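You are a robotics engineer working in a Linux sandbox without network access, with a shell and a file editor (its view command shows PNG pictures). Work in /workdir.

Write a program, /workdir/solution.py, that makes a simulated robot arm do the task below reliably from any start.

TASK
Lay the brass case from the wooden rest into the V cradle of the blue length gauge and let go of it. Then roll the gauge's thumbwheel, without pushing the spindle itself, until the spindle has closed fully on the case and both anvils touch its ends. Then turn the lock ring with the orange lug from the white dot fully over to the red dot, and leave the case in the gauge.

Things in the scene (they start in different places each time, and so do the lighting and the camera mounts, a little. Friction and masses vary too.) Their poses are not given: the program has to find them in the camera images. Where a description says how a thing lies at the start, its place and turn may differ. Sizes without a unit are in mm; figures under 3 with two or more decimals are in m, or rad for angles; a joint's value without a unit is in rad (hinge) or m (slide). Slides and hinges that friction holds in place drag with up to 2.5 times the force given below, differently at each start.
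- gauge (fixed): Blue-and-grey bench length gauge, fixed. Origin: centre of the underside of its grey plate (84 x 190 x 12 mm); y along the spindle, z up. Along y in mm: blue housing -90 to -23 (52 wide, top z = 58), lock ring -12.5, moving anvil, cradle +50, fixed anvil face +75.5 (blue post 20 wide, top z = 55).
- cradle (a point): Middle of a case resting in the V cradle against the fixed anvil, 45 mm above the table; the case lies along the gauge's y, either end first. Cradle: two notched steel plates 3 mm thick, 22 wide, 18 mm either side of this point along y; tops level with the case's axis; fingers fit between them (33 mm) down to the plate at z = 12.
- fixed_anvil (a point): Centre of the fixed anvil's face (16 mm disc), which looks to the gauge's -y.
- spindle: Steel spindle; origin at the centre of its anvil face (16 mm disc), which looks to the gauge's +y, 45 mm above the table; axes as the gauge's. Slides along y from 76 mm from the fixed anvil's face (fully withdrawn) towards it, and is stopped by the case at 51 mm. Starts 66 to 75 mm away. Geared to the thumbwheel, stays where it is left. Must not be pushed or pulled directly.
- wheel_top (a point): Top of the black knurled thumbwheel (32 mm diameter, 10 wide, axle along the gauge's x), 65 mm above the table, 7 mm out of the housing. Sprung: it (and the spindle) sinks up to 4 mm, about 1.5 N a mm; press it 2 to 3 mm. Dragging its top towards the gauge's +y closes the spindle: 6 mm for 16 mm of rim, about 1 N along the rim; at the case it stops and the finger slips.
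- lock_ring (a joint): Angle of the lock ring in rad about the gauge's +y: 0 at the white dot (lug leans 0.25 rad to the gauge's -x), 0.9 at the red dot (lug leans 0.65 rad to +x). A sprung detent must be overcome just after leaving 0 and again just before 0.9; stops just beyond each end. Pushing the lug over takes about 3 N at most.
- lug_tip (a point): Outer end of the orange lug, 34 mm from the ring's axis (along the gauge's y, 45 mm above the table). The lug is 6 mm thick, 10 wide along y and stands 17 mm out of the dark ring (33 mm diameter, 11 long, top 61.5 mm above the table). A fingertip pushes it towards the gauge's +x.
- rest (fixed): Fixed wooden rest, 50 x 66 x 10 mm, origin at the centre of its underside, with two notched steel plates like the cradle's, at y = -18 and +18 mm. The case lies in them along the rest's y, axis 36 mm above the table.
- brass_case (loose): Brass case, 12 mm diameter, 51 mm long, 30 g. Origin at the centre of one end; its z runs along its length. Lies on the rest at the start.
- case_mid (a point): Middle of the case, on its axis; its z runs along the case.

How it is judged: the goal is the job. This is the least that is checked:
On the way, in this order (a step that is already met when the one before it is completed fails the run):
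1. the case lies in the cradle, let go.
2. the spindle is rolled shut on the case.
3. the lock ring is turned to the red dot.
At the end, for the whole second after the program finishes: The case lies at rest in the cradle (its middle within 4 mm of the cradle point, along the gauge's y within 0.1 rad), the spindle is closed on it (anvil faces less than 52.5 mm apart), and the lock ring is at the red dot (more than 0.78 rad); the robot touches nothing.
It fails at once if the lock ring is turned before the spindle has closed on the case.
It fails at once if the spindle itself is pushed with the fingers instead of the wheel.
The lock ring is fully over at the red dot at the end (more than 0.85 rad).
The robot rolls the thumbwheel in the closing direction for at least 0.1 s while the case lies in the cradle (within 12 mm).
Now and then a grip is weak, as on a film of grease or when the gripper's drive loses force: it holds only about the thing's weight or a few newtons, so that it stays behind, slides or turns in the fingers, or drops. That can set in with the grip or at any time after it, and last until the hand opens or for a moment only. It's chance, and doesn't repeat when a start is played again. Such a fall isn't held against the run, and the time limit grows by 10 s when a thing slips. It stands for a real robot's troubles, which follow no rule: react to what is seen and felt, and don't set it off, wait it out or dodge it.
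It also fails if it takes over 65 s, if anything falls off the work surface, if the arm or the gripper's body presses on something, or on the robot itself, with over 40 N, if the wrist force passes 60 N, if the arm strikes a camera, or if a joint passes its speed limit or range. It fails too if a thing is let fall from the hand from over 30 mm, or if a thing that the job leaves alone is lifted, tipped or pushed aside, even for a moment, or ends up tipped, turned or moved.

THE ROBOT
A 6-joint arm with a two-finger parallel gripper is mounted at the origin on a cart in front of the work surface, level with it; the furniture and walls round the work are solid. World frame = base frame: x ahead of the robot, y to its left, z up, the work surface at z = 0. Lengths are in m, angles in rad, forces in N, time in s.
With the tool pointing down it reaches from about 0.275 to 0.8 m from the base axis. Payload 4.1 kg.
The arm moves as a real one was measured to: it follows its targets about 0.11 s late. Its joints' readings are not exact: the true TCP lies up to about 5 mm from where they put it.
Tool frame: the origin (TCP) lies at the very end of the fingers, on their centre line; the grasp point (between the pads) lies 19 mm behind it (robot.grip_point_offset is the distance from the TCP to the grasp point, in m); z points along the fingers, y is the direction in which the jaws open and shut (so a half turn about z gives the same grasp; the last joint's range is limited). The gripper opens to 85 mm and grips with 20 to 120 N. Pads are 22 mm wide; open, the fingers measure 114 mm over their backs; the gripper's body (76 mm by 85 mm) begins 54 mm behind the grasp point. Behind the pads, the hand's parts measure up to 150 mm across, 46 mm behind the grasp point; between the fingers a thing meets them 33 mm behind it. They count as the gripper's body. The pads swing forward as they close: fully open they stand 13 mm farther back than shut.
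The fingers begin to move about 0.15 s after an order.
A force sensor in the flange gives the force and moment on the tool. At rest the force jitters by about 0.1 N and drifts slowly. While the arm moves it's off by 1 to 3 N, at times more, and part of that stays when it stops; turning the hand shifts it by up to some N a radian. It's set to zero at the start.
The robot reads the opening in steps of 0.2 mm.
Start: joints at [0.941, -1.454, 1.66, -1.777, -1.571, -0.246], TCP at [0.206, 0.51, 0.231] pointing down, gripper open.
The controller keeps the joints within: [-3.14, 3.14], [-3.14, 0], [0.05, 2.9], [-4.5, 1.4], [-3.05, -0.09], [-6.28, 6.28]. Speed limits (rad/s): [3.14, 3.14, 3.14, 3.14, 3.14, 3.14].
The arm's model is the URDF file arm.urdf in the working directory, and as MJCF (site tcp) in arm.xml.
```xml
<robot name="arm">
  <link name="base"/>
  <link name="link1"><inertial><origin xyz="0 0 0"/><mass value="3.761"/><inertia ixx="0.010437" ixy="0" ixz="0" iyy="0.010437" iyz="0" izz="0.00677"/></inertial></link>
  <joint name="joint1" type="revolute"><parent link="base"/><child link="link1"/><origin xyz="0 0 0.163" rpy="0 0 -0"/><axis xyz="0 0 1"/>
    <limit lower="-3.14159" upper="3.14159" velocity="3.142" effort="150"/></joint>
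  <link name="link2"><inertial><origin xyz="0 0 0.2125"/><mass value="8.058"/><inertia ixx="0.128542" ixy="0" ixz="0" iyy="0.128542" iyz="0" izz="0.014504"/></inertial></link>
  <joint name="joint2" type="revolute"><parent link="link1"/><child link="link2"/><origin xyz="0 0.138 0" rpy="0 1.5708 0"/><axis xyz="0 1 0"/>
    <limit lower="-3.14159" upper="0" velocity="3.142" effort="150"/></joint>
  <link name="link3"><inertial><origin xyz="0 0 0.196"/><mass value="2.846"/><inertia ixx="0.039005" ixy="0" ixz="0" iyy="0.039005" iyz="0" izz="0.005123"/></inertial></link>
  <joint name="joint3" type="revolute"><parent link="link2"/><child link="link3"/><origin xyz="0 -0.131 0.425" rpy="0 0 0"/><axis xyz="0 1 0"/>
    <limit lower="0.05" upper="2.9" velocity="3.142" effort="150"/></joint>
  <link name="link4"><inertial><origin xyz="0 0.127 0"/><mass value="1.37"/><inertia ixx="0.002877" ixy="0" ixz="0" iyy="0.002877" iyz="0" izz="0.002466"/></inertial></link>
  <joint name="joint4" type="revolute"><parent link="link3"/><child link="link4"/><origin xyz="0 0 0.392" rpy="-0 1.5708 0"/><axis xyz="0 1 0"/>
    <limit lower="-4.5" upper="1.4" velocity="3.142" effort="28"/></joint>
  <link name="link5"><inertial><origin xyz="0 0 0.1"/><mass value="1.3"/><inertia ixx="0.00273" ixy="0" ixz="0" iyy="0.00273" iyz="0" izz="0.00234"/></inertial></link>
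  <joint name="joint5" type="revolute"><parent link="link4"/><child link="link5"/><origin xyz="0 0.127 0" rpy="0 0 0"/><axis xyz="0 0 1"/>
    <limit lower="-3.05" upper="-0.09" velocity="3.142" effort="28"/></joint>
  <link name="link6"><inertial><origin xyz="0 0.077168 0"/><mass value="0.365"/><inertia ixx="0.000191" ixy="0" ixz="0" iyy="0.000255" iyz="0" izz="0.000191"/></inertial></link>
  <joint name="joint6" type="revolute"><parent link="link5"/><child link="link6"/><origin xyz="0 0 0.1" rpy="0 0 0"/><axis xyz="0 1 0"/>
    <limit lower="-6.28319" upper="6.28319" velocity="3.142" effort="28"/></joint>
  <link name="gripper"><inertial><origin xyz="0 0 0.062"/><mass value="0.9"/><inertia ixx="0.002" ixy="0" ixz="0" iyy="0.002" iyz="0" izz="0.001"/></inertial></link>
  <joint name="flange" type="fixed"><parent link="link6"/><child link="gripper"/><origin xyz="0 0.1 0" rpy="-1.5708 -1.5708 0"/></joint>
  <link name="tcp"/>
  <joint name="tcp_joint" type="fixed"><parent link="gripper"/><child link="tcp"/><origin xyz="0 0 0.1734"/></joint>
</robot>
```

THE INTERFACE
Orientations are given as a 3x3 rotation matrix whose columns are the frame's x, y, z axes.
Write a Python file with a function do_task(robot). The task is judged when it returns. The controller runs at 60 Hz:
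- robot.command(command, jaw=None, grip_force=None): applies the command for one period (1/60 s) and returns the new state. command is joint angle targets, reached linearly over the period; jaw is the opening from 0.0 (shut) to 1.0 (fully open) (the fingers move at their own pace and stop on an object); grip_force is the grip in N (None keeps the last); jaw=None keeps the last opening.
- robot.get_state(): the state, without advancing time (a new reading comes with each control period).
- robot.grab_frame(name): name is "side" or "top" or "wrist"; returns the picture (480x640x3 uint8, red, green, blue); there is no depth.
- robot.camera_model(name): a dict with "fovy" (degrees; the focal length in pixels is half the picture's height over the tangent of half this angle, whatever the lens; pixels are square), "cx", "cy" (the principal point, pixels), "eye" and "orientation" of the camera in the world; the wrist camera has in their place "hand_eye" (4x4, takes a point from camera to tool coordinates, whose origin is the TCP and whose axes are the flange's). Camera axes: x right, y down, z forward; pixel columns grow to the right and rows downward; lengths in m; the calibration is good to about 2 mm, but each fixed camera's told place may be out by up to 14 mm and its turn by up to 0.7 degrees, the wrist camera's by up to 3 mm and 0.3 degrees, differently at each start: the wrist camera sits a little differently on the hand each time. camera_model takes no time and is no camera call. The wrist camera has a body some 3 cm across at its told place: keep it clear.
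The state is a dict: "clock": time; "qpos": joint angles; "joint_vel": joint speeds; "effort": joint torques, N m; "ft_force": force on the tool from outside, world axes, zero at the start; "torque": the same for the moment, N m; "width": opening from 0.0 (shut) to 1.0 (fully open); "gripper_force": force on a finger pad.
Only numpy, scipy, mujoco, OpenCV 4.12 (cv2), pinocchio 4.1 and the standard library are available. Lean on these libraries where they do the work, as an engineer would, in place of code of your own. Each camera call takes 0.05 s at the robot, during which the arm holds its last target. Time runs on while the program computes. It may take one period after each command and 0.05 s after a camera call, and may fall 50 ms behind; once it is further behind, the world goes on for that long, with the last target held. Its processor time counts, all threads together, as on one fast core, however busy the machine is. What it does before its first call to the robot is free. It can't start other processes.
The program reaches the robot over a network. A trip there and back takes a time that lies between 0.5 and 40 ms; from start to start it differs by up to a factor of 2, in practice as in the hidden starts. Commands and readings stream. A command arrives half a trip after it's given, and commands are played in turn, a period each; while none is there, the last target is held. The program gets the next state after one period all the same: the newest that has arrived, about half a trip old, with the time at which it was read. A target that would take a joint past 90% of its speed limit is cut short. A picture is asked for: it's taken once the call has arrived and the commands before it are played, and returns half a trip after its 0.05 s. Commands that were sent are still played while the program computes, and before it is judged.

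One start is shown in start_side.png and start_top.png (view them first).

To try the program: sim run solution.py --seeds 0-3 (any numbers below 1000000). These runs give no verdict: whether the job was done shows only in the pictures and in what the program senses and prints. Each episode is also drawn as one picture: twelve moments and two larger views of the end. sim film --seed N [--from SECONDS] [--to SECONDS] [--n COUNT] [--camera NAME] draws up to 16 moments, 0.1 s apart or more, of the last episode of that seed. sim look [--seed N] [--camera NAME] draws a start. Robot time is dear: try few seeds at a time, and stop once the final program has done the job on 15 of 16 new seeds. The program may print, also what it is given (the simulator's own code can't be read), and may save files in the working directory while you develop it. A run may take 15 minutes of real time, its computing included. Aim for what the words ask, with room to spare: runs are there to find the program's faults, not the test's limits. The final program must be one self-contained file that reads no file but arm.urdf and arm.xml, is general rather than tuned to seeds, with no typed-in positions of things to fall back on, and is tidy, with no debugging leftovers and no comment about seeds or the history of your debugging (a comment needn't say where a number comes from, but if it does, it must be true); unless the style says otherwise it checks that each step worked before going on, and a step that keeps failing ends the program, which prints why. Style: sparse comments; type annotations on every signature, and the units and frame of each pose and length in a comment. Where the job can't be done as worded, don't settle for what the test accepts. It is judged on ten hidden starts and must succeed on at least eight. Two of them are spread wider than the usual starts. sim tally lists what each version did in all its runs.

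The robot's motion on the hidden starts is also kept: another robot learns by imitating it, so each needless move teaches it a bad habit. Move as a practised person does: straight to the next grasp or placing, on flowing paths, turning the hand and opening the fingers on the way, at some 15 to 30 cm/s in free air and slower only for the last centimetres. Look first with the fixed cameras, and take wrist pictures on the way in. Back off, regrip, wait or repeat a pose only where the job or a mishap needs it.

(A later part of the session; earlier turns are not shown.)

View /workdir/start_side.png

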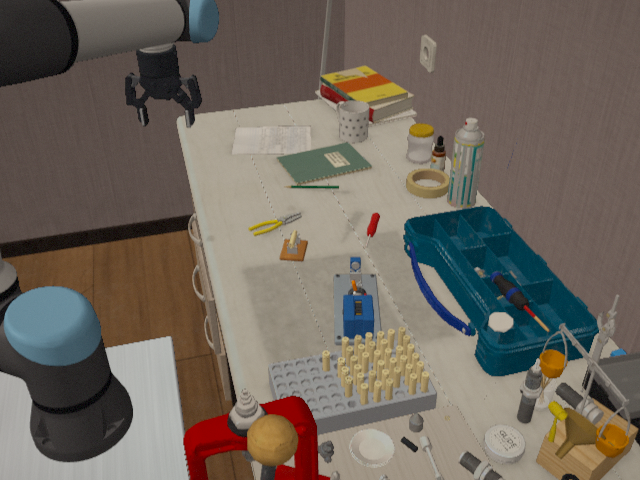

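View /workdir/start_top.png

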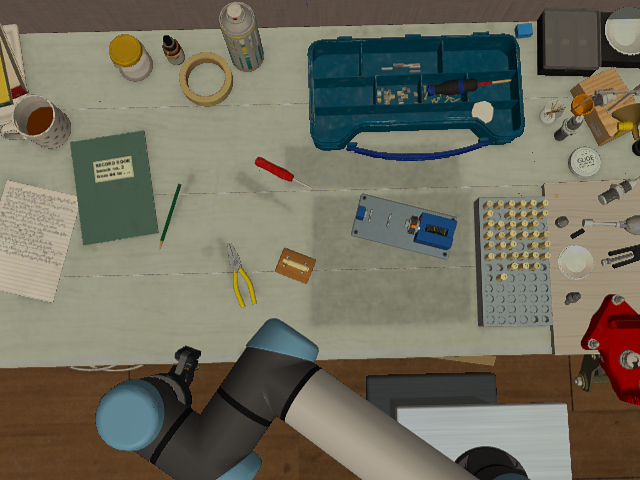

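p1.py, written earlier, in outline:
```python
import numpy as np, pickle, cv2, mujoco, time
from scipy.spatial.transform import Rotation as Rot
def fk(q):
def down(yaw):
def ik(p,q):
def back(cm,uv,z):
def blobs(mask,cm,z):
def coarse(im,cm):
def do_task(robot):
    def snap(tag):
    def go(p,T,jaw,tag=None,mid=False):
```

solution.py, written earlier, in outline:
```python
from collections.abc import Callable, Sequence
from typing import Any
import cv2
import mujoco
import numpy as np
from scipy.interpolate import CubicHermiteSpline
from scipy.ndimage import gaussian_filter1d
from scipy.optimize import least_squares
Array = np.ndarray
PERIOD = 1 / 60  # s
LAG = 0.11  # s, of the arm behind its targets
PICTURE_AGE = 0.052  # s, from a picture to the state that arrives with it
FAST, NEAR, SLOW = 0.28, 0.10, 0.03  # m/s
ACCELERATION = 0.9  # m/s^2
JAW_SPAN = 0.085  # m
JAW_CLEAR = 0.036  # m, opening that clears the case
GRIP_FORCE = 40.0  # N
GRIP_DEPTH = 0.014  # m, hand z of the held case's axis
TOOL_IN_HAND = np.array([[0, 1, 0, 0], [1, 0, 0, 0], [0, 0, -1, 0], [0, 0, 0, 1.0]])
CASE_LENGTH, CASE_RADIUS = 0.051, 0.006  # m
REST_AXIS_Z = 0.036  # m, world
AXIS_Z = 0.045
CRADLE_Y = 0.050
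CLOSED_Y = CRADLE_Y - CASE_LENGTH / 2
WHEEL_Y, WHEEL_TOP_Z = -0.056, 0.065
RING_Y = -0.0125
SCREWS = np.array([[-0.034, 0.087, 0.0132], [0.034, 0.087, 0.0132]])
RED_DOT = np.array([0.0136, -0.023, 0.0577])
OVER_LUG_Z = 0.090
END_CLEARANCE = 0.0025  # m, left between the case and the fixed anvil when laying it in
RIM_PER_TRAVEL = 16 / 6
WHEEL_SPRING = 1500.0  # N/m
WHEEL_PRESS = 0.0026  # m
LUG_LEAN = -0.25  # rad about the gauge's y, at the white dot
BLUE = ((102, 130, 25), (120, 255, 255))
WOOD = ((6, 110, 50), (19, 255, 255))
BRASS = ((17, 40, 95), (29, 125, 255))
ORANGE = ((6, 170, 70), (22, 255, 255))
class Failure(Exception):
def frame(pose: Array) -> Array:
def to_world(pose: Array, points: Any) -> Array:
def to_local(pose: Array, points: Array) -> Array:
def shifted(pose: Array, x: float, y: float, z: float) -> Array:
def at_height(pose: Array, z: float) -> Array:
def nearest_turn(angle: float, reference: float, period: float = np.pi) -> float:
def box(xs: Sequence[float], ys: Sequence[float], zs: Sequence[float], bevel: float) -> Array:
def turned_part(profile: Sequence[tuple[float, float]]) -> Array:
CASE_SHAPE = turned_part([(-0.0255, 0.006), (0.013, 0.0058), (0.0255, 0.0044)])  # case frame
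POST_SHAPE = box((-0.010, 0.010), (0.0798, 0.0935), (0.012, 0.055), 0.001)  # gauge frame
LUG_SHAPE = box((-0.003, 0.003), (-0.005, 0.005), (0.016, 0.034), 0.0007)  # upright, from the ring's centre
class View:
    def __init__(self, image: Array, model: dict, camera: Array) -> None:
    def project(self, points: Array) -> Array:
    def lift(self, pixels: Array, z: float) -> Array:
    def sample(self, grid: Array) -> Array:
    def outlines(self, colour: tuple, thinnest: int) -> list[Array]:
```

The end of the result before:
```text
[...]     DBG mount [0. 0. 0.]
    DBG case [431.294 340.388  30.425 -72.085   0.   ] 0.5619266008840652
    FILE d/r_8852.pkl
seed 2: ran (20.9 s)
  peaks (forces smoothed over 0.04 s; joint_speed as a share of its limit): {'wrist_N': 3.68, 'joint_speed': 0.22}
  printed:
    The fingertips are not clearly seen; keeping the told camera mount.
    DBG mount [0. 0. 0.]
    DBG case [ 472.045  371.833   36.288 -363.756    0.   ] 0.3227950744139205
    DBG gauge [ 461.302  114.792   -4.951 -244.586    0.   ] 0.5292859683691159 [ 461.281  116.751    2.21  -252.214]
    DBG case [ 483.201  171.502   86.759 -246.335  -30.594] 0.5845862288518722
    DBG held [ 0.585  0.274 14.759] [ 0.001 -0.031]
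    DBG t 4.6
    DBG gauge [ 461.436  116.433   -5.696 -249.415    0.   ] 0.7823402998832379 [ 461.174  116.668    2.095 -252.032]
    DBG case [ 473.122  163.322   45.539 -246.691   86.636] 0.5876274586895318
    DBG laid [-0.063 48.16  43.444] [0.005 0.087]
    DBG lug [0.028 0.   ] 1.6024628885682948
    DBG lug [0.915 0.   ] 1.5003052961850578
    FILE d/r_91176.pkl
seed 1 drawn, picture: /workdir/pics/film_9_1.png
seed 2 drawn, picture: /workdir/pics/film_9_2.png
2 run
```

```bash
cd /workdir; cat > a.py <<'E'
import pickle,sys,cv2,numpy as np
from solution import *
from p1 import fk
np.set_printoptions(precision=2,suppress=True,linewidth=170)
def load(s): return pickle.load(open(f'd/s{s}.pkl','rb'))
def view(p): return View(p[1],p[3],p[4])
def trace(d,a,b,n):
    G=d['note'] if d['note'] is not None else np.zeros(5)
    for s,q,j in d['log'][::n]:
        if a<s['clock']<b: print(f"{s['clock']:.2f}",to_local(G,fk(q)[:3,3])*1e3,to_local(G,fk(s['qpos'])[:3,3])*1e3,s['ft_force']@frame(G)[:3,:3],round(s['width']*85,1),round(s['gripper_force'],1))
def sheet(I,n=3):
    I=[i[...,::-1] for i in I]; I+=[I[0]*0]*(-len(I)%n); cv2.imwrite('m.png',np.vstack([np.hstack(I[i:i+n]) for i in range(0,len(I),n)]))
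E
python -c "
from a import *
d=load(1);trace(d,2.3,4,2);e=load(2);trace(e,2.5,3.5,4);print();trace(e,5,6.3,4);print(); trace(e,7.6,21,5)
sheet([p[1] for p in d['pics'][1:3]+e['pics'][2:]])"
```

View /workdir/m.png

```text
2.33 [431.29 340.39  16.43] [431.25 340.43  23.78] [ 1.47  1.47 -0.13] 36.0 0.0
2.36 [431.29 340.39  16.43] [431.18 340.36  21.07] [ 1.47  1.48 -0.24] 36.0 0.0
2.39 [431.29 340.39  16.43] [431.21 340.35  19.22] [ 1.57  1.75 -0.23] 36.0 0.0
2.42 [431.29 340.39  16.43] [431.15 340.32  17.9 ] [ 1.56  1.42 -0.68] 36.0 0.0
2.46 [431.29 340.39  16.43] [431.15 340.3   17.15] [ 1.1   1.7  -0.33] 36.0 0.0
2.49 [431.29 340.39  16.43] [431.17 340.33  16.77] [ 1.21  2.02 -0.11] 36.0 0.0
2.52 [431.29 340.39  16.43] [431.2  340.31  16.55] [ 1.39  1.76 -0.05] 34.6 0.0
2.56 [431.29 340.39  16.43] [431.23 340.35  16.48] [ 1.15  1.98 -0.14] 30.1 0.0
2.59 [431.29 340.39  16.43] [431.26 340.37  16.46] [ 1.26  1.92 -0.13] 25.3 0.0
2.62 [431.29 340.39  16.43] [432.15 340.32  16.8 ] [18.21  2.17 -4.96] 20.6 27.6
2.66 [431.29 340.39  16.43] [432.3  340.3   16.86] [10.77  1.36 -0.95] 20.1 45.3
2.69 [431.29 340.39  16.43] [432.28 340.29  16.85] [10.59  1.62 -1.47] 20.1 45.3
2.73 [431.29 340.39  16.43] [432.3  340.29  16.86] [10.53  1.23 -1.69] 20.1 45.3
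2.76 [431.29 340.39  16.43] [432.3  340.3   16.87] [10.45  1.43 -1.27] 20.1 45.3
2.79 [431.29 340.39  16.43] [432.32 340.31  16.88] [10.66  1.5  -1.54] 20.1 45.3
2.83 [431.29 340.39  16.43] [432.3  340.29  16.87] [10.76  1.65 -1.41] 20.1 45.3
2.86 [431.29 340.39  16.43] [432.32 340.29  16.88] [10.37  1.75 -1.91] 20.1 45.3
2.89 [431.29 340.39  16.43] [432.29 340.3   16.85] [10.52  1.4  -1.21] 20.1 45.3
2.92 [431.29 340.39  16.43] [432.29 340.27  16.86] [10.38  1.71 -1.24] 20.1 45.3
2.96 [431.29 340.39  17.09] [432.31 340.3   16.86] [10.28  1.62 -1.26] 20.1 45.3
2.99 [431.29 340.39  18.44] [432.3  340.28  16.87] [10.55  1.52 -1.55] 20.1 45.3
3.02 [431.29 340.39  20.93] [432.26 340.27  16.92] [12.63  2.14 -5.68] 20.1 45.0
3.06 [431.29 340.39  24.43] [432.2  340.26  17.12] [ 18.08   5.04 -18.52] 19.9 43.9
3.09 [431.29 340.39  28.93] [432.06 340.2   17.55] [ 29.76  11.88 -46.37] 19.9 41.6
2.52 [-53.1  249.82  20.19] [-53.23 249.71  21.05] [-0.05 -0.27 -0.82] 36.0 0.0
2.58 [-53.1  249.82  20.19] [-53.16 249.73  20.37] [-0.13 -0.12 -0.36] 34.6 0.0
2.65 [-53.1  249.82  20.19] [-53.16 249.79  20.22] [ 0.18  0.14 -0.33] 25.3 0.0
2.72 [-53.1  249.82  20.19] [-53.12 249.82  20.19] [ 0.03 -0.21 -0.35] 15.2 0.0
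2.78 [-53.1  249.82  20.19] [-53.21 249.87  20.22] [-1.6  -0.07  1.07] 10.4 39.2
2.85 [-53.1  249.82  20.19] [-53.22 249.88  20.24] [-1.51  0.12  1.08] 10.4 39.2
2.92 [-53.1  249.82  20.19] [-53.25 249.89  20.23] [-1.1   0.03  1.21] 10.4 39.2
2.98 [-53.1  249.82  20.19] [-53.22 249.86  20.2 ] [-1.72 -0.25  1.17] 10.4 39.2
3.05 [-53.1  249.82  22.21] [-53.23 249.86  20.21] [-1.41  0.04  1.33] 10.4 39.2
3.12 [-53.1  249.82  28.2 ] [-53.24 249.79  20.6 ] [ 0.33  0.09 -0.76] 10.4 39.1
3.18 [-53.1  249.82  38.19] [-53.3  249.68  22.94] [ 0.46 -0.19 -1.19] 10.4 39.1
3.25 [-53.1  249.8   51.06] [-53.31 249.62  28.7 ] [-0.08 -0.57 -1.53] 10.4 39.1
3.32 [-52.5  247.88  60.63] [-53.28 249.64  38.22] [ 0.56 -0.73 -0.85] 10.4 39.1
3.38 [-51.04 243.26  66.49] [-52.94 249.43  49.47] [-0.17  0.16  0.46] 10.4 39.1
3.45 [-48.61 235.53  69.55] [-52.13 247.44  58.82] [-0.81  1.    0.41] 10.4 39.1

5.07 [ 0.09 47.61 36.22] [ 0.44 48.07 46.71] [-0.3  -0.38 -0.85] 10.4 39.1
5.13 [ 0.09 47.61 34.02] [ 0.15 47.71 41.15] [-0.06 -0.49 -0.87] 10.4 39.1
5.20 [ 0.09 47.61 32.95] [ 0.03 47.6  37.1 ] [ 0.05  0.4  -1.27] 10.4 39.1
5.27 [ 0.09 47.61 31.95] [ 0.   47.57 34.68] [ 0.34 -0.   -0.47] 10.4 39.1
5.33 [ 0.09 47.61 31.11] [-0.   47.58 33.15] [ 0.03  0.13 -0.45] 10.4 39.1
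5.40 [ 0.09 47.61 31.11] [ 0.05 47.59 32.07] [-0.33  0.35 -0.07] 10.4 39.1
5.47 [ 0.09 47.61 31.11] [ 0.03 47.58 31.39] [-0.14  0.22  0.04] 10.4 39.1
5.53 [ 0.09 47.61 31.11] [ 0.05 47.59 31.16] [-0.3   0.2   0.18] 10.4 39.1
5.60 [ 0.09 47.61 31.11] [ 0.07 47.6  31.12] [-0.13  0.29 -0.05] 10.4 39.1
5.67 [ 0.09 47.61 31.11] [ 0.07 47.6  31.1 ] [-0.1  -0.14 -0.02] 10.4 39.1
5.73 [ 0.09 47.61 31.11] [ 0.08 47.59 31.08] [-0.26  0.29  0.22] 11.8 3.1
5.80 [ 0.09 47.61 31.11] [ 0.09 47.61 31.11] [-0.04 -0.02  0.56] 21.1 0.0
5.87 [ 0.09 47.61 31.11] [ 0.07 47.61 31.11] [-0.25  0.13  0.51] 31.2 0.0
5.93 [ 0.09 47.61 32.24] [ 0.1  47.61 31.12] [-0.23  0.23  0.57] 35.8 0.0
6.00 [ 0.09 47.61 37.24] [ 0.04 47.58 31.3 ] [-0.07  0.22 -0.19] 36.0 0.0
6.07 [ 0.09 47.61 46.24] [-0.08 47.53 33.02] [-0.5   0.15 -0.4 ] 36.0 0.0
6.13 [ 0.09 47.22 58.49] [-0.16 47.5  37.87] [ 0.02 -0.07 -1.39] 36.0 0.0
6.20 [ 0.09 43.83 68.72] [-0.1  47.47 46.51] [ 0.65  1.03 -1.41] 36.0 0.0
6.27 [ 0.09 37.03 76.63] [ 0.14 46.52 57.27] [ 0.76 -0.63 -0.01] 36.0 0.0

7.67 [ -0.   -65.    68.33] [ -0.01 -64.99  68.99] [-0.1   0.42  0.26] 0.0 0.0
7.75 [ -0.  -65.   67.5] [  0.03 -65.    68.71] [-0.27  0.25 -0.2 ] 0.0 0.0
7.83 [ -0.   -65.    66.67] [ -0.   -65.    68.02] [ 0.14 -0.18  0.03] 0.0 0.0
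7.92 [ -0.   -65.    65.83] [ -0.   -65.01  67.2 ] [-0.22 -0.11  0.28] 0.0 0.0
8.00 [ -0. -65.  65.] [  0.   -65.    66.39] [ 0.4  -0.01  0.32] 0.0 0.0
8.08 [ -0.   -65.    64.17] [  0.02 -65.01  65.55] [-0.17  0.44  0.58] 0.0 0.0
8.17 [ -0.   -65.    63.33] [  0.01 -65.    64.73] [ 0.31 -0.14  0.27] 0.0 0.0
8.25 [ -0.   -65.    62.53] [ -0.   -64.99  63.9 ] [-0.42  0.25  1.  ] 0.0 0.3
8.33 [ -0.  -65.   62.4] [  0.04 -64.99  63.13] [-0.57 -0.15  1.57] 0.0 0.8
8.42 [  0.  -65.   62.4] [  0.05 -64.99  62.65] [-0.65 -0.06  2.63] -0.0 1.3
8.50 [ -0.  -65.   62.4] [  0.08 -65.    62.55] [-0.6  -0.01  2.75] -0.0 1.4
8.58 [ -0.  -65.   62.4] [  0.05 -64.99  62.51] [-0.78  0.02  2.74] -0.0 1.4
8.67 [ -0.   -62.56  62.4 ] [  0.04 -64.96  62.49] [-0.64 -0.49  2.82] -0.0 1.3
8.75 [ -0.   -59.23  62.4 ] [  0.08 -64.    62.52] [-0.82 -1.64  2.37] -0.0 1.4
8.83 [ -0.  -55.9  62.4] [  0.05 -61.35  62.51] [-1.35 -1.79  3.64] -0.0 1.6
8.92 [ -0.   -52.56  62.4 ] [  0.05 -58.18  62.51] [-1.24 -1.42  2.38] -0.0 1.2
9.00 [ -0.   -49.23  62.4 ] [  0.03 -54.87  62.5 ] [-2.09 -1.14  3.88] -0.0 2.2
9.08 [ -0.   -47.    64.43] [  0.16 -51.52  62.57] [ 0.8  -0.89  0.79] 0.0 0.1
9.17 [ -0.   -47.7   68.67] [  0.05 -48.55  63.31] [ 0.68 -0.5  -0.38] 0.0 0.0
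9.25 [ -0.   -53.34  69.  ] [ -0.   -47.66  66.36] [ 0.36  0.78 -0.28] 0.0 0.0
9.33 [ -0.   -61.45  69.  ] [  0.08 -50.16  68.4 ] [0.35 0.91 0.01] 0.0 0.0
9.42 [ -0.   -64.93  69.  ] [  0.02 -56.47  68.87] [-0.39  0.08  0.06] 0.0 0.0
9.50 [ -0. -65.  69.] [  0.09 -62.17  69.02] [ 0.4  -0.71 -0.36] 0.0 0.0
9.58 [  0. -65.  69.] [  0.03 -64.36  69.01] [ 0.31 -0.13 -0.12] 0.0 0.0
9.75 [ -0.  -65.   68.5] [  0.   -64.97  69.  ] [-0.01  0.23  0.52] 0.0 0.0
9.83 [ -0. -65.  66.] [  0.04 -65.    68.85] [0.22 0.18 0.53] 0.0 0.0
9.92 [ -0.  -65.   63.5] [  0.08 -65.    67.42] [ 0.09 -0.42  0.05] 0.0 0.0
10.00 [  0.  -65.   62.4] [  0.02 -65.    65.12] [-0.19  0.12  0.61] 0.0 0.0
10.08 [ -0.  -65.   62.4] [  0.   -65.    63.23] [ 0.22 -0.05  2.16] 0.0 1.1
10.17 [ -0.  -65.   62.4] [  0.04 -65.    62.64] [-0.55 -0.23  2.91] -0.0 1.5
10.25 [ -0.  -65.   62.4] [  0.09 -65.    62.54] [-0.65 -0.64  2.79] -0.0 1.6
10.33 [ -0.   -63.89  62.4 ] [  0.07 -64.99  62.52] [-0.95 -0.37  3.18] -0.0 1.7
10.42 [ -0.   -60.56  62.4 ] [  0.05 -64.61  62.51] [-1.32 -1.88  3.55] -0.0 1.9
10.50 [ -0.   -57.23  62.4 ] [  0.06 -62.53  62.51] [-1.21 -1.31  3.65] -0.0 1.8
10.58 [ -0.  -53.9  62.4] [  0.18 -59.47  62.57] [ 1.43 -1.21  0.82] 0.0 0.0
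10.67 [ -0.   -50.56  62.4 ] [  0.22 -56.16  62.6 ] [1.02 0.3  0.28] 0.0 0.0
10.75 [ -0.   -47.39  63.02] [  0.21 -52.83  62.6 ] [-0.45  0.23  3.51] 0.0 2.5
10.83 [ -0.   -47.05  67.59] [  0.13 -49.56  62.78] [-1.24 -0.85  4.98] 0.0 3.4
10.92 [ -0.   -50.34  69.  ] [ -0.05 -47.71  65.02] [ 0.16 -0.15  0.23] 0.0 0.0
11.00 [ -0.   -58.34  69.  ] [  0.06 -48.59  67.84] [0.32 0.94 0.13] 0.0 0.0
11.08 [ -0.   -64.31  69.  ] [ -0.01 -53.7   68.74] [0.01 0.44 0.5 ] 0.0 0.0
11.17 [  0. -65.  69.] [  0.05 -60.33  68.95] [-0.39 -0.08  0.07] 0.0 0.0
11.25 [ -0. -65.  69.] [  0.03 -63.82  69.  ] [-0.48 -0.02 -0.27] 0.0 0.0
11.33 [  0. -65.  69.] [  0.02 -64.76  69.  ] [-0.2   0.41 -0.15] 0.0 0.0
11.50 [ -0. -65.  67.] [  0.03 -65.01  69.  ] [-0.13 -0.16  0.38] 0.0 0.0
11.58 [ -0.  -65.   64.5] [  0.07 -65.    68.15] [ 0.55  0.17 -0.33] 0.0 0.0
11.67 [ -0.   -65.    62.43] [  0.05 -65.    66.09] [ 0.16  0.16 -0.01] 0.0 0.0
11.75 [ -0.  -65.   62.4] [ -0.   -64.98  63.8 ] [0.65 0.42 0.74] 0.0 0.3
11.83 [  0.  -65.   62.4] [ -0.   -65.01  62.76] [ 0.38 -0.01  2.53] 0.0 0.9
11.92 [  0.  -65.   62.4] [  0.07 -64.99  62.56] [-0.6   0.17  3.26] -0.0 1.2
12.00 [ -0.   -64.78  62.4 ] [  0.05 -64.98  62.51] [-0.24 -0.18  3.5 ] -0.0 1.6
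12.08 [ -0.  -61.9  62.4] [  0.04 -64.87  62.51] [-0.78 -1.13  4.1 ] -0.0 1.9
12.17 [ -0.   -58.56  62.4 ] [  0.07 -63.57  62.51] [-1.02 -0.68  3.47] -0.0 2.3
12.25 [ -0.   -55.23  62.4 ] [  0.18 -60.75  62.56] [ 0.14 -0.72  5.29] 0.0 3.1
12.33 [ -0.  -51.9  62.4] [  0.2  -57.48  62.59] [ 0.12 -0.43  5.36] 0.0 3.0
12.42 [ -0.   -48.54  62.43] [  0.2  -54.16  62.59] [0.08 0.13 4.12] 0.0 1.9
12.50 [ -0.   -47.    65.52] [  0.19 -50.83  62.61] [ 1.11 -0.84  1.93] 0.0 0.9
12.58 [ -0.   -48.32  68.93] [  0.02 -48.19  63.8 ] [-0.15 -0.51  1.72] 0.0 1.7
12.67 [ -0. -55.  69.] [  0.04 -47.81  66.95] [-0.    0.28  0.32] 0.0 0.0
12.75 [ -0.   -62.65  69.  ] [  0.09 -51.2   68.58] [0.67 1.32 0.36] 0.0 0.0
12.83 [ -0. -65.  69.] [  0.03 -57.86  68.91] [-0.05  0.66  0.69] 0.0 0.0
12.92 [ -0. -65.  69.] [  0.08 -62.86  69.03] [-0.43 -0.37 -0.09] 0.0 0.0
13.00 [ -0. -65.  69.] [  0.02 -64.55  69.01] [ 0.52 -0.04 -0.18] 0.0 0.0
13.17 [ -0. -65.  68.] [ -0.01 -64.98  68.99] [0.18 0.35 0.21] 0.0 0.0
13.25 [ -0.  -65.   65.5] [  0.07 -64.98  68.7 ] [-0.18  0.7   0.81] 0.0 0.0
13.33 [ -0. -65.  63.] [  0.07 -64.99  67.  ] [-0.    0.24  0.09] 0.0 0.0
13.42 [  0.  -65.   62.4] [  0.01 -65.    64.64] [-0.11 -0.29  0.05] 0.0 0.0
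13.50 [ -0.  -65.   62.4] [  0.01 -65.01  63.04] [-0.16 -0.11  2.1 ] 0.0 1.1
13.58 [  0.  -65.   62.4] [  0.05 -64.99  62.61] [-0.66 -0.21  2.11] -0.0 0.9
13.67 [ -0.  -65.   62.4] [  0.05 -65.    62.52] [-0.35  0.16  2.4 ] -0.0 0.9
13.75 [ -0.   -63.23  62.4 ] [  0.08 -64.99  62.53] [-1.   -0.18  3.56] -0.0 1.6
13.83 [ -0.  -59.9  62.4] [  0.09 -64.37  62.51] [-0.86 -1.75  4.38] -0.0 2.4
13.92 [ -0.   -56.56  62.4 ] [  0.18 -61.95  62.57] [-0.41 -1.58  4.55] 0.0 2.8
14.00 [ -0.   -53.23  62.4 ] [  0.2  -58.78  62.6 ] [-1.54 -0.86  5.13] 0.0 3.5
14.08 [ -0.  -49.9  62.4] [  0.19 -55.48  62.58] [-1.25 -0.19  5.19] 0.0 3.5
14.17 [ -0.  -47.1  63.6] [  0.18 -52.15  62.58] [-0.35 -0.05  5.22] 0.0 3.1
14.25 [ -0.   -47.29  68.24] [  0.11 -49.02  63.  ] [0.25 0.49 0.21] 0.0 0.4
14.33 [ -0.   -51.72  69.  ] [ -0.04 -47.59  65.7 ] [ 0.07  1.43 -0.12] 0.0 0.0
14.42 [ -0.   -59.99  69.  ] [  0.09 -49.29  68.16] [0.63 1.29 0.01] 0.0 0.0
14.50 [ -0.  -64.7  69. ] [  0.   -55.09  68.8 ] [ 0.22 -0.04 -0.1 ] 0.0 0.0
14.58 [ -0. -65.  69.] [  0.04 -61.34  68.97] [-0.52  0.29 -0.09] 0.0 0.0
14.67 [  0. -65.  69.] [  0.04 -64.14  69.01] [0.55 0.91 0.51] 0.0 0.0
14.83 [ -0.   -65.    68.86] [  0.02 -64.96  69.02] [ 0.17  0.37 -0.26] 0.0 0.0
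14.92 [ -0.  -65.   66.5] [  0.   -64.98  68.94] [-0.05  0.29 -0.08] 0.0 0.0
15.00 [ -0. -65.  64.] [  0.06 -64.99  67.78] [-0.04  0.58  0.24] 0.0 0.0
15.08 [ -0.  -65.   62.4] [  0.03 -64.99  65.61] [-0.51  0.34  0.24] 0.0 0.0
15.17 [ -0.  -65.   62.4] [  0.02 -65.    63.49] [-0.28  0.42  1.03] 0.0 0.6
15.25 [  0.  -65.   62.4] [  0.04 -65.    62.71] [-0.87 -0.26  2.71] -0.0 1.6
15.33 [ -0.  -65.   62.4] [  0.07 -65.    62.56] [-1.18  0.26  2.6 ] -0.0 1.1
15.42 [ -0.   -64.49  62.4 ] [  0.08 -64.99  62.54] [-0.35  0.3   2.04] -0.0 0.6
15.50 [ -0.   -61.23  62.4 ] [  0.07 -64.8   62.52] [-1.2  -1.64  4.5 ] -0.0 2.3
15.58 [ -0.  -57.9  62.4] [  0.17 -63.05  62.57] [-1.13 -1.28  4.55] 0.0 2.8
15.67 [ -0.   -54.56  62.4 ] [  0.2  -60.07  62.59] [0.73 0.55 0.91] 0.0 0.1
15.75 [ -0.   -51.23  62.4 ] [  0.21 -56.83  62.6 ] [ 0.13 -0.27  1.  ] 0.0 0.0
15.83 [ -0.   -47.86  62.64] [  0.19 -53.5   62.6 ] [ 0.44 -0.97  1.75] 0.0 0.2
15.92 [ -0.   -47.    66.68] [  0.12 -50.19  62.64] [0.2  0.65 2.28] 0.0 0.7
16.00 [ -0.   -49.21  69.  ] [ -0.01 -47.9   64.39] [-0.45  0.04 -0.35] 0.0 0.2
16.08 [ -0.   -56.67  69.  ] [  0.05 -48.11  67.46] [-0.27  1.16  0.6 ] 0.0 0.0
16.17 [ -0.   -63.61  69.  ] [  0.05 -52.4   68.67] [-0.16  0.7  -0.19] 0.0 0.0
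16.25 [  0. -65.  69.] [  0.05 -59.17  68.93] [ 0.25 -0.37  0.06] 0.0 0.0
16.33 [  0. -65.  69.] [  0.04 -63.42  69.01] [0.22 0.15 0.28] 0.0 0.0
16.42 [ -0. -65.  69.] [  0.04 -64.67  69.03] [0.16 0.26 0.23] 0.0 0.0
16.58 [ -1.54 -63.72  69.06] [  0.01 -64.99  69.01] [ 0.26  0.5  -0.  ] 0.0 0.0
16.67 [ -7.25 -58.96  69.3 ] [ -0.6  -64.49  69.03] [ 0.83 -0.08 -0.84] 0.0 0.0
16.75 [-13.65 -53.63  69.57] [ -4.01 -61.7   69.12] [ 0.3  -0.85  0.34] 0.0 0.0
16.83 [-20.05 -48.3   69.84] [ -9.55 -57.02  69.37] [ 0.58 -0.15  0.29] 0.0 0.0
16.92 [-23.91 -41.5   69.78] [-15.76 -51.81  69.66] [ 0.87 -0.88  1.18] 0.0 0.0
17.00 [-24.   -33.18  69.29] [-21.04 -45.88  69.84] [ 0.4  -0.89 -0.55] 0.0 0.0
17.08 [-24.   -24.86  68.8 ] [-23.28 -38.5   69.54] [-0.37  1.1   0.19] 0.0 0.0
17.17 [-24.   -16.59  68.3 ] [-23.78 -30.4   69.17] [-1.1  -0.65  0.14] 0.0 0.0
17.25 [-21.75 -12.04  68.03] [-23.88 -22.16  68.68] [ 0.2   0.54 -0.24] 0.0 0.0
17.33 [-19.17 -11.5   68.  ] [-23.12 -15.57  68.23] [-2.81 -1.39  1.69] -0.0 1.3
17.42 [-17.49 -11.5   68.  ] [-20.88 -12.67  68.04] [-1.94 -1.85  2.16] -0.0 1.4
17.50 [-15.82 -11.5   68.  ] [-18.75 -11.84  68.09] [-1.01 -1.67  1.79] -0.0 1.1
17.58 [-14.16 -11.5   68.  ] [-16.96 -11.64  68.05] [-0.76 -1.01  1.98] -0.0 0.8
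17.67 [-12.49 -11.5   68.  ] [-15.26 -11.54  68.05] [-0.81 -0.63  0.9 ] -0.0 0.5
17.75 [-10.82 -11.5   68.  ] [-13.59 -11.52  68.05] [-0.73 -0.25 -0.06] -0.0 0.3
17.83 [ -9.16 -11.5   68.  ] [-11.93 -11.52  68.02] [-0.28  0.27  0.31] -0.0 0.1
17.92 [ -7.49 -11.5   68.  ] [-10.35 -11.51  67.97] [-0.78 -0.6   0.02] -0.0 0.2
18.00 [ -5.82 -11.5   68.  ] [ -8.67 -11.5   67.97] [-0.61 -0.03 -0.21] -0.0 0.2
18.08 [ -4.16 -11.5   68.  ] [ -7.1 -11.5  67.9] [-1.45  0.29 -0.5 ] -0.0 0.6
18.17 [ -2.49 -11.5   68.  ] [ -5.52 -11.5   67.85] [-1.38  0.13 -0.53] -0.0 0.6
18.25 [ -0.82 -11.5   68.  ] [ -3.84 -11.5   67.85] [-1.53  0.56 -0.03] -0.0 0.6
18.33 [  0.84 -11.5   68.  ] [ -2.14 -11.5   67.88] [-1.56  0.43 -0.59] -0.0 0.5
18.42 [  2.51 -11.5   68.  ] [ -0.46 -11.51  67.88] [-1.53 -0.17 -0.39] -0.0 0.4
18.50 [  4.18 -11.5   68.  ] [  1.26 -11.49  67.91] [-1.22  0.97 -0.5 ] -0.0 0.3
18.58 [  5.84 -11.5   68.  ] [  2.97 -11.49  67.93] [-0.9   0.47 -0.12] -0.0 0.2
18.67 [  7.51 -11.5   68.  ] [  4.68 -11.47  67.99] [-0.07  0.23 -0.09] -0.0 0.1
18.75 [  8.49 -11.5   68.  ] [  6.33 -11.49  67.97] [-0.26  0.14 -0.24] -0.0 0.1
18.83 [  8.5 -11.5  68. ] [  7.65 -11.51  67.93] [-0.47  0.34  0.  ] -0.0 0.3
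18.92 [  8.5 -11.5  68. ] [  8.17 -11.5   67.91] [-2.16  0.32  0.13] -0.0 0.8
19.00 [  8.5 -11.5  68. ] [  8.22 -11.48  67.87] [-2.73  0.1   0.25] -0.0 1.1
19.08 [  8.4  -11.51  68.07] [  8.23 -11.48  67.86] [-2.68  0.25  0.67] -0.0 1.1
19.17 [  4.86 -11.93  70.57] [  8.19 -11.5   67.9 ] [-2.13  0.23  0.35] -0.0 0.8
19.25 [  0.64 -14.64  75.99] [  6.8  -11.7   69.06] [ 0.42  0.1  -0.21] 0.0 0.0
19.33 [ -1.69 -22.36  85.83] [  3.1  -13.06  72.53] [ 0.15  0.76 -1.07] 0.0 0.0
19.42 [ -2.69 -28.17  92.8 ] [ -0.11 -17.91  79.75] [-0.28  0.42 -1.44] 0.0 0.0
19.50 [ -3. -30.  95.] [ -1.69 -24.21  88.01] [ 0.49 -0.23 -0.07] 0.0 0.0
```

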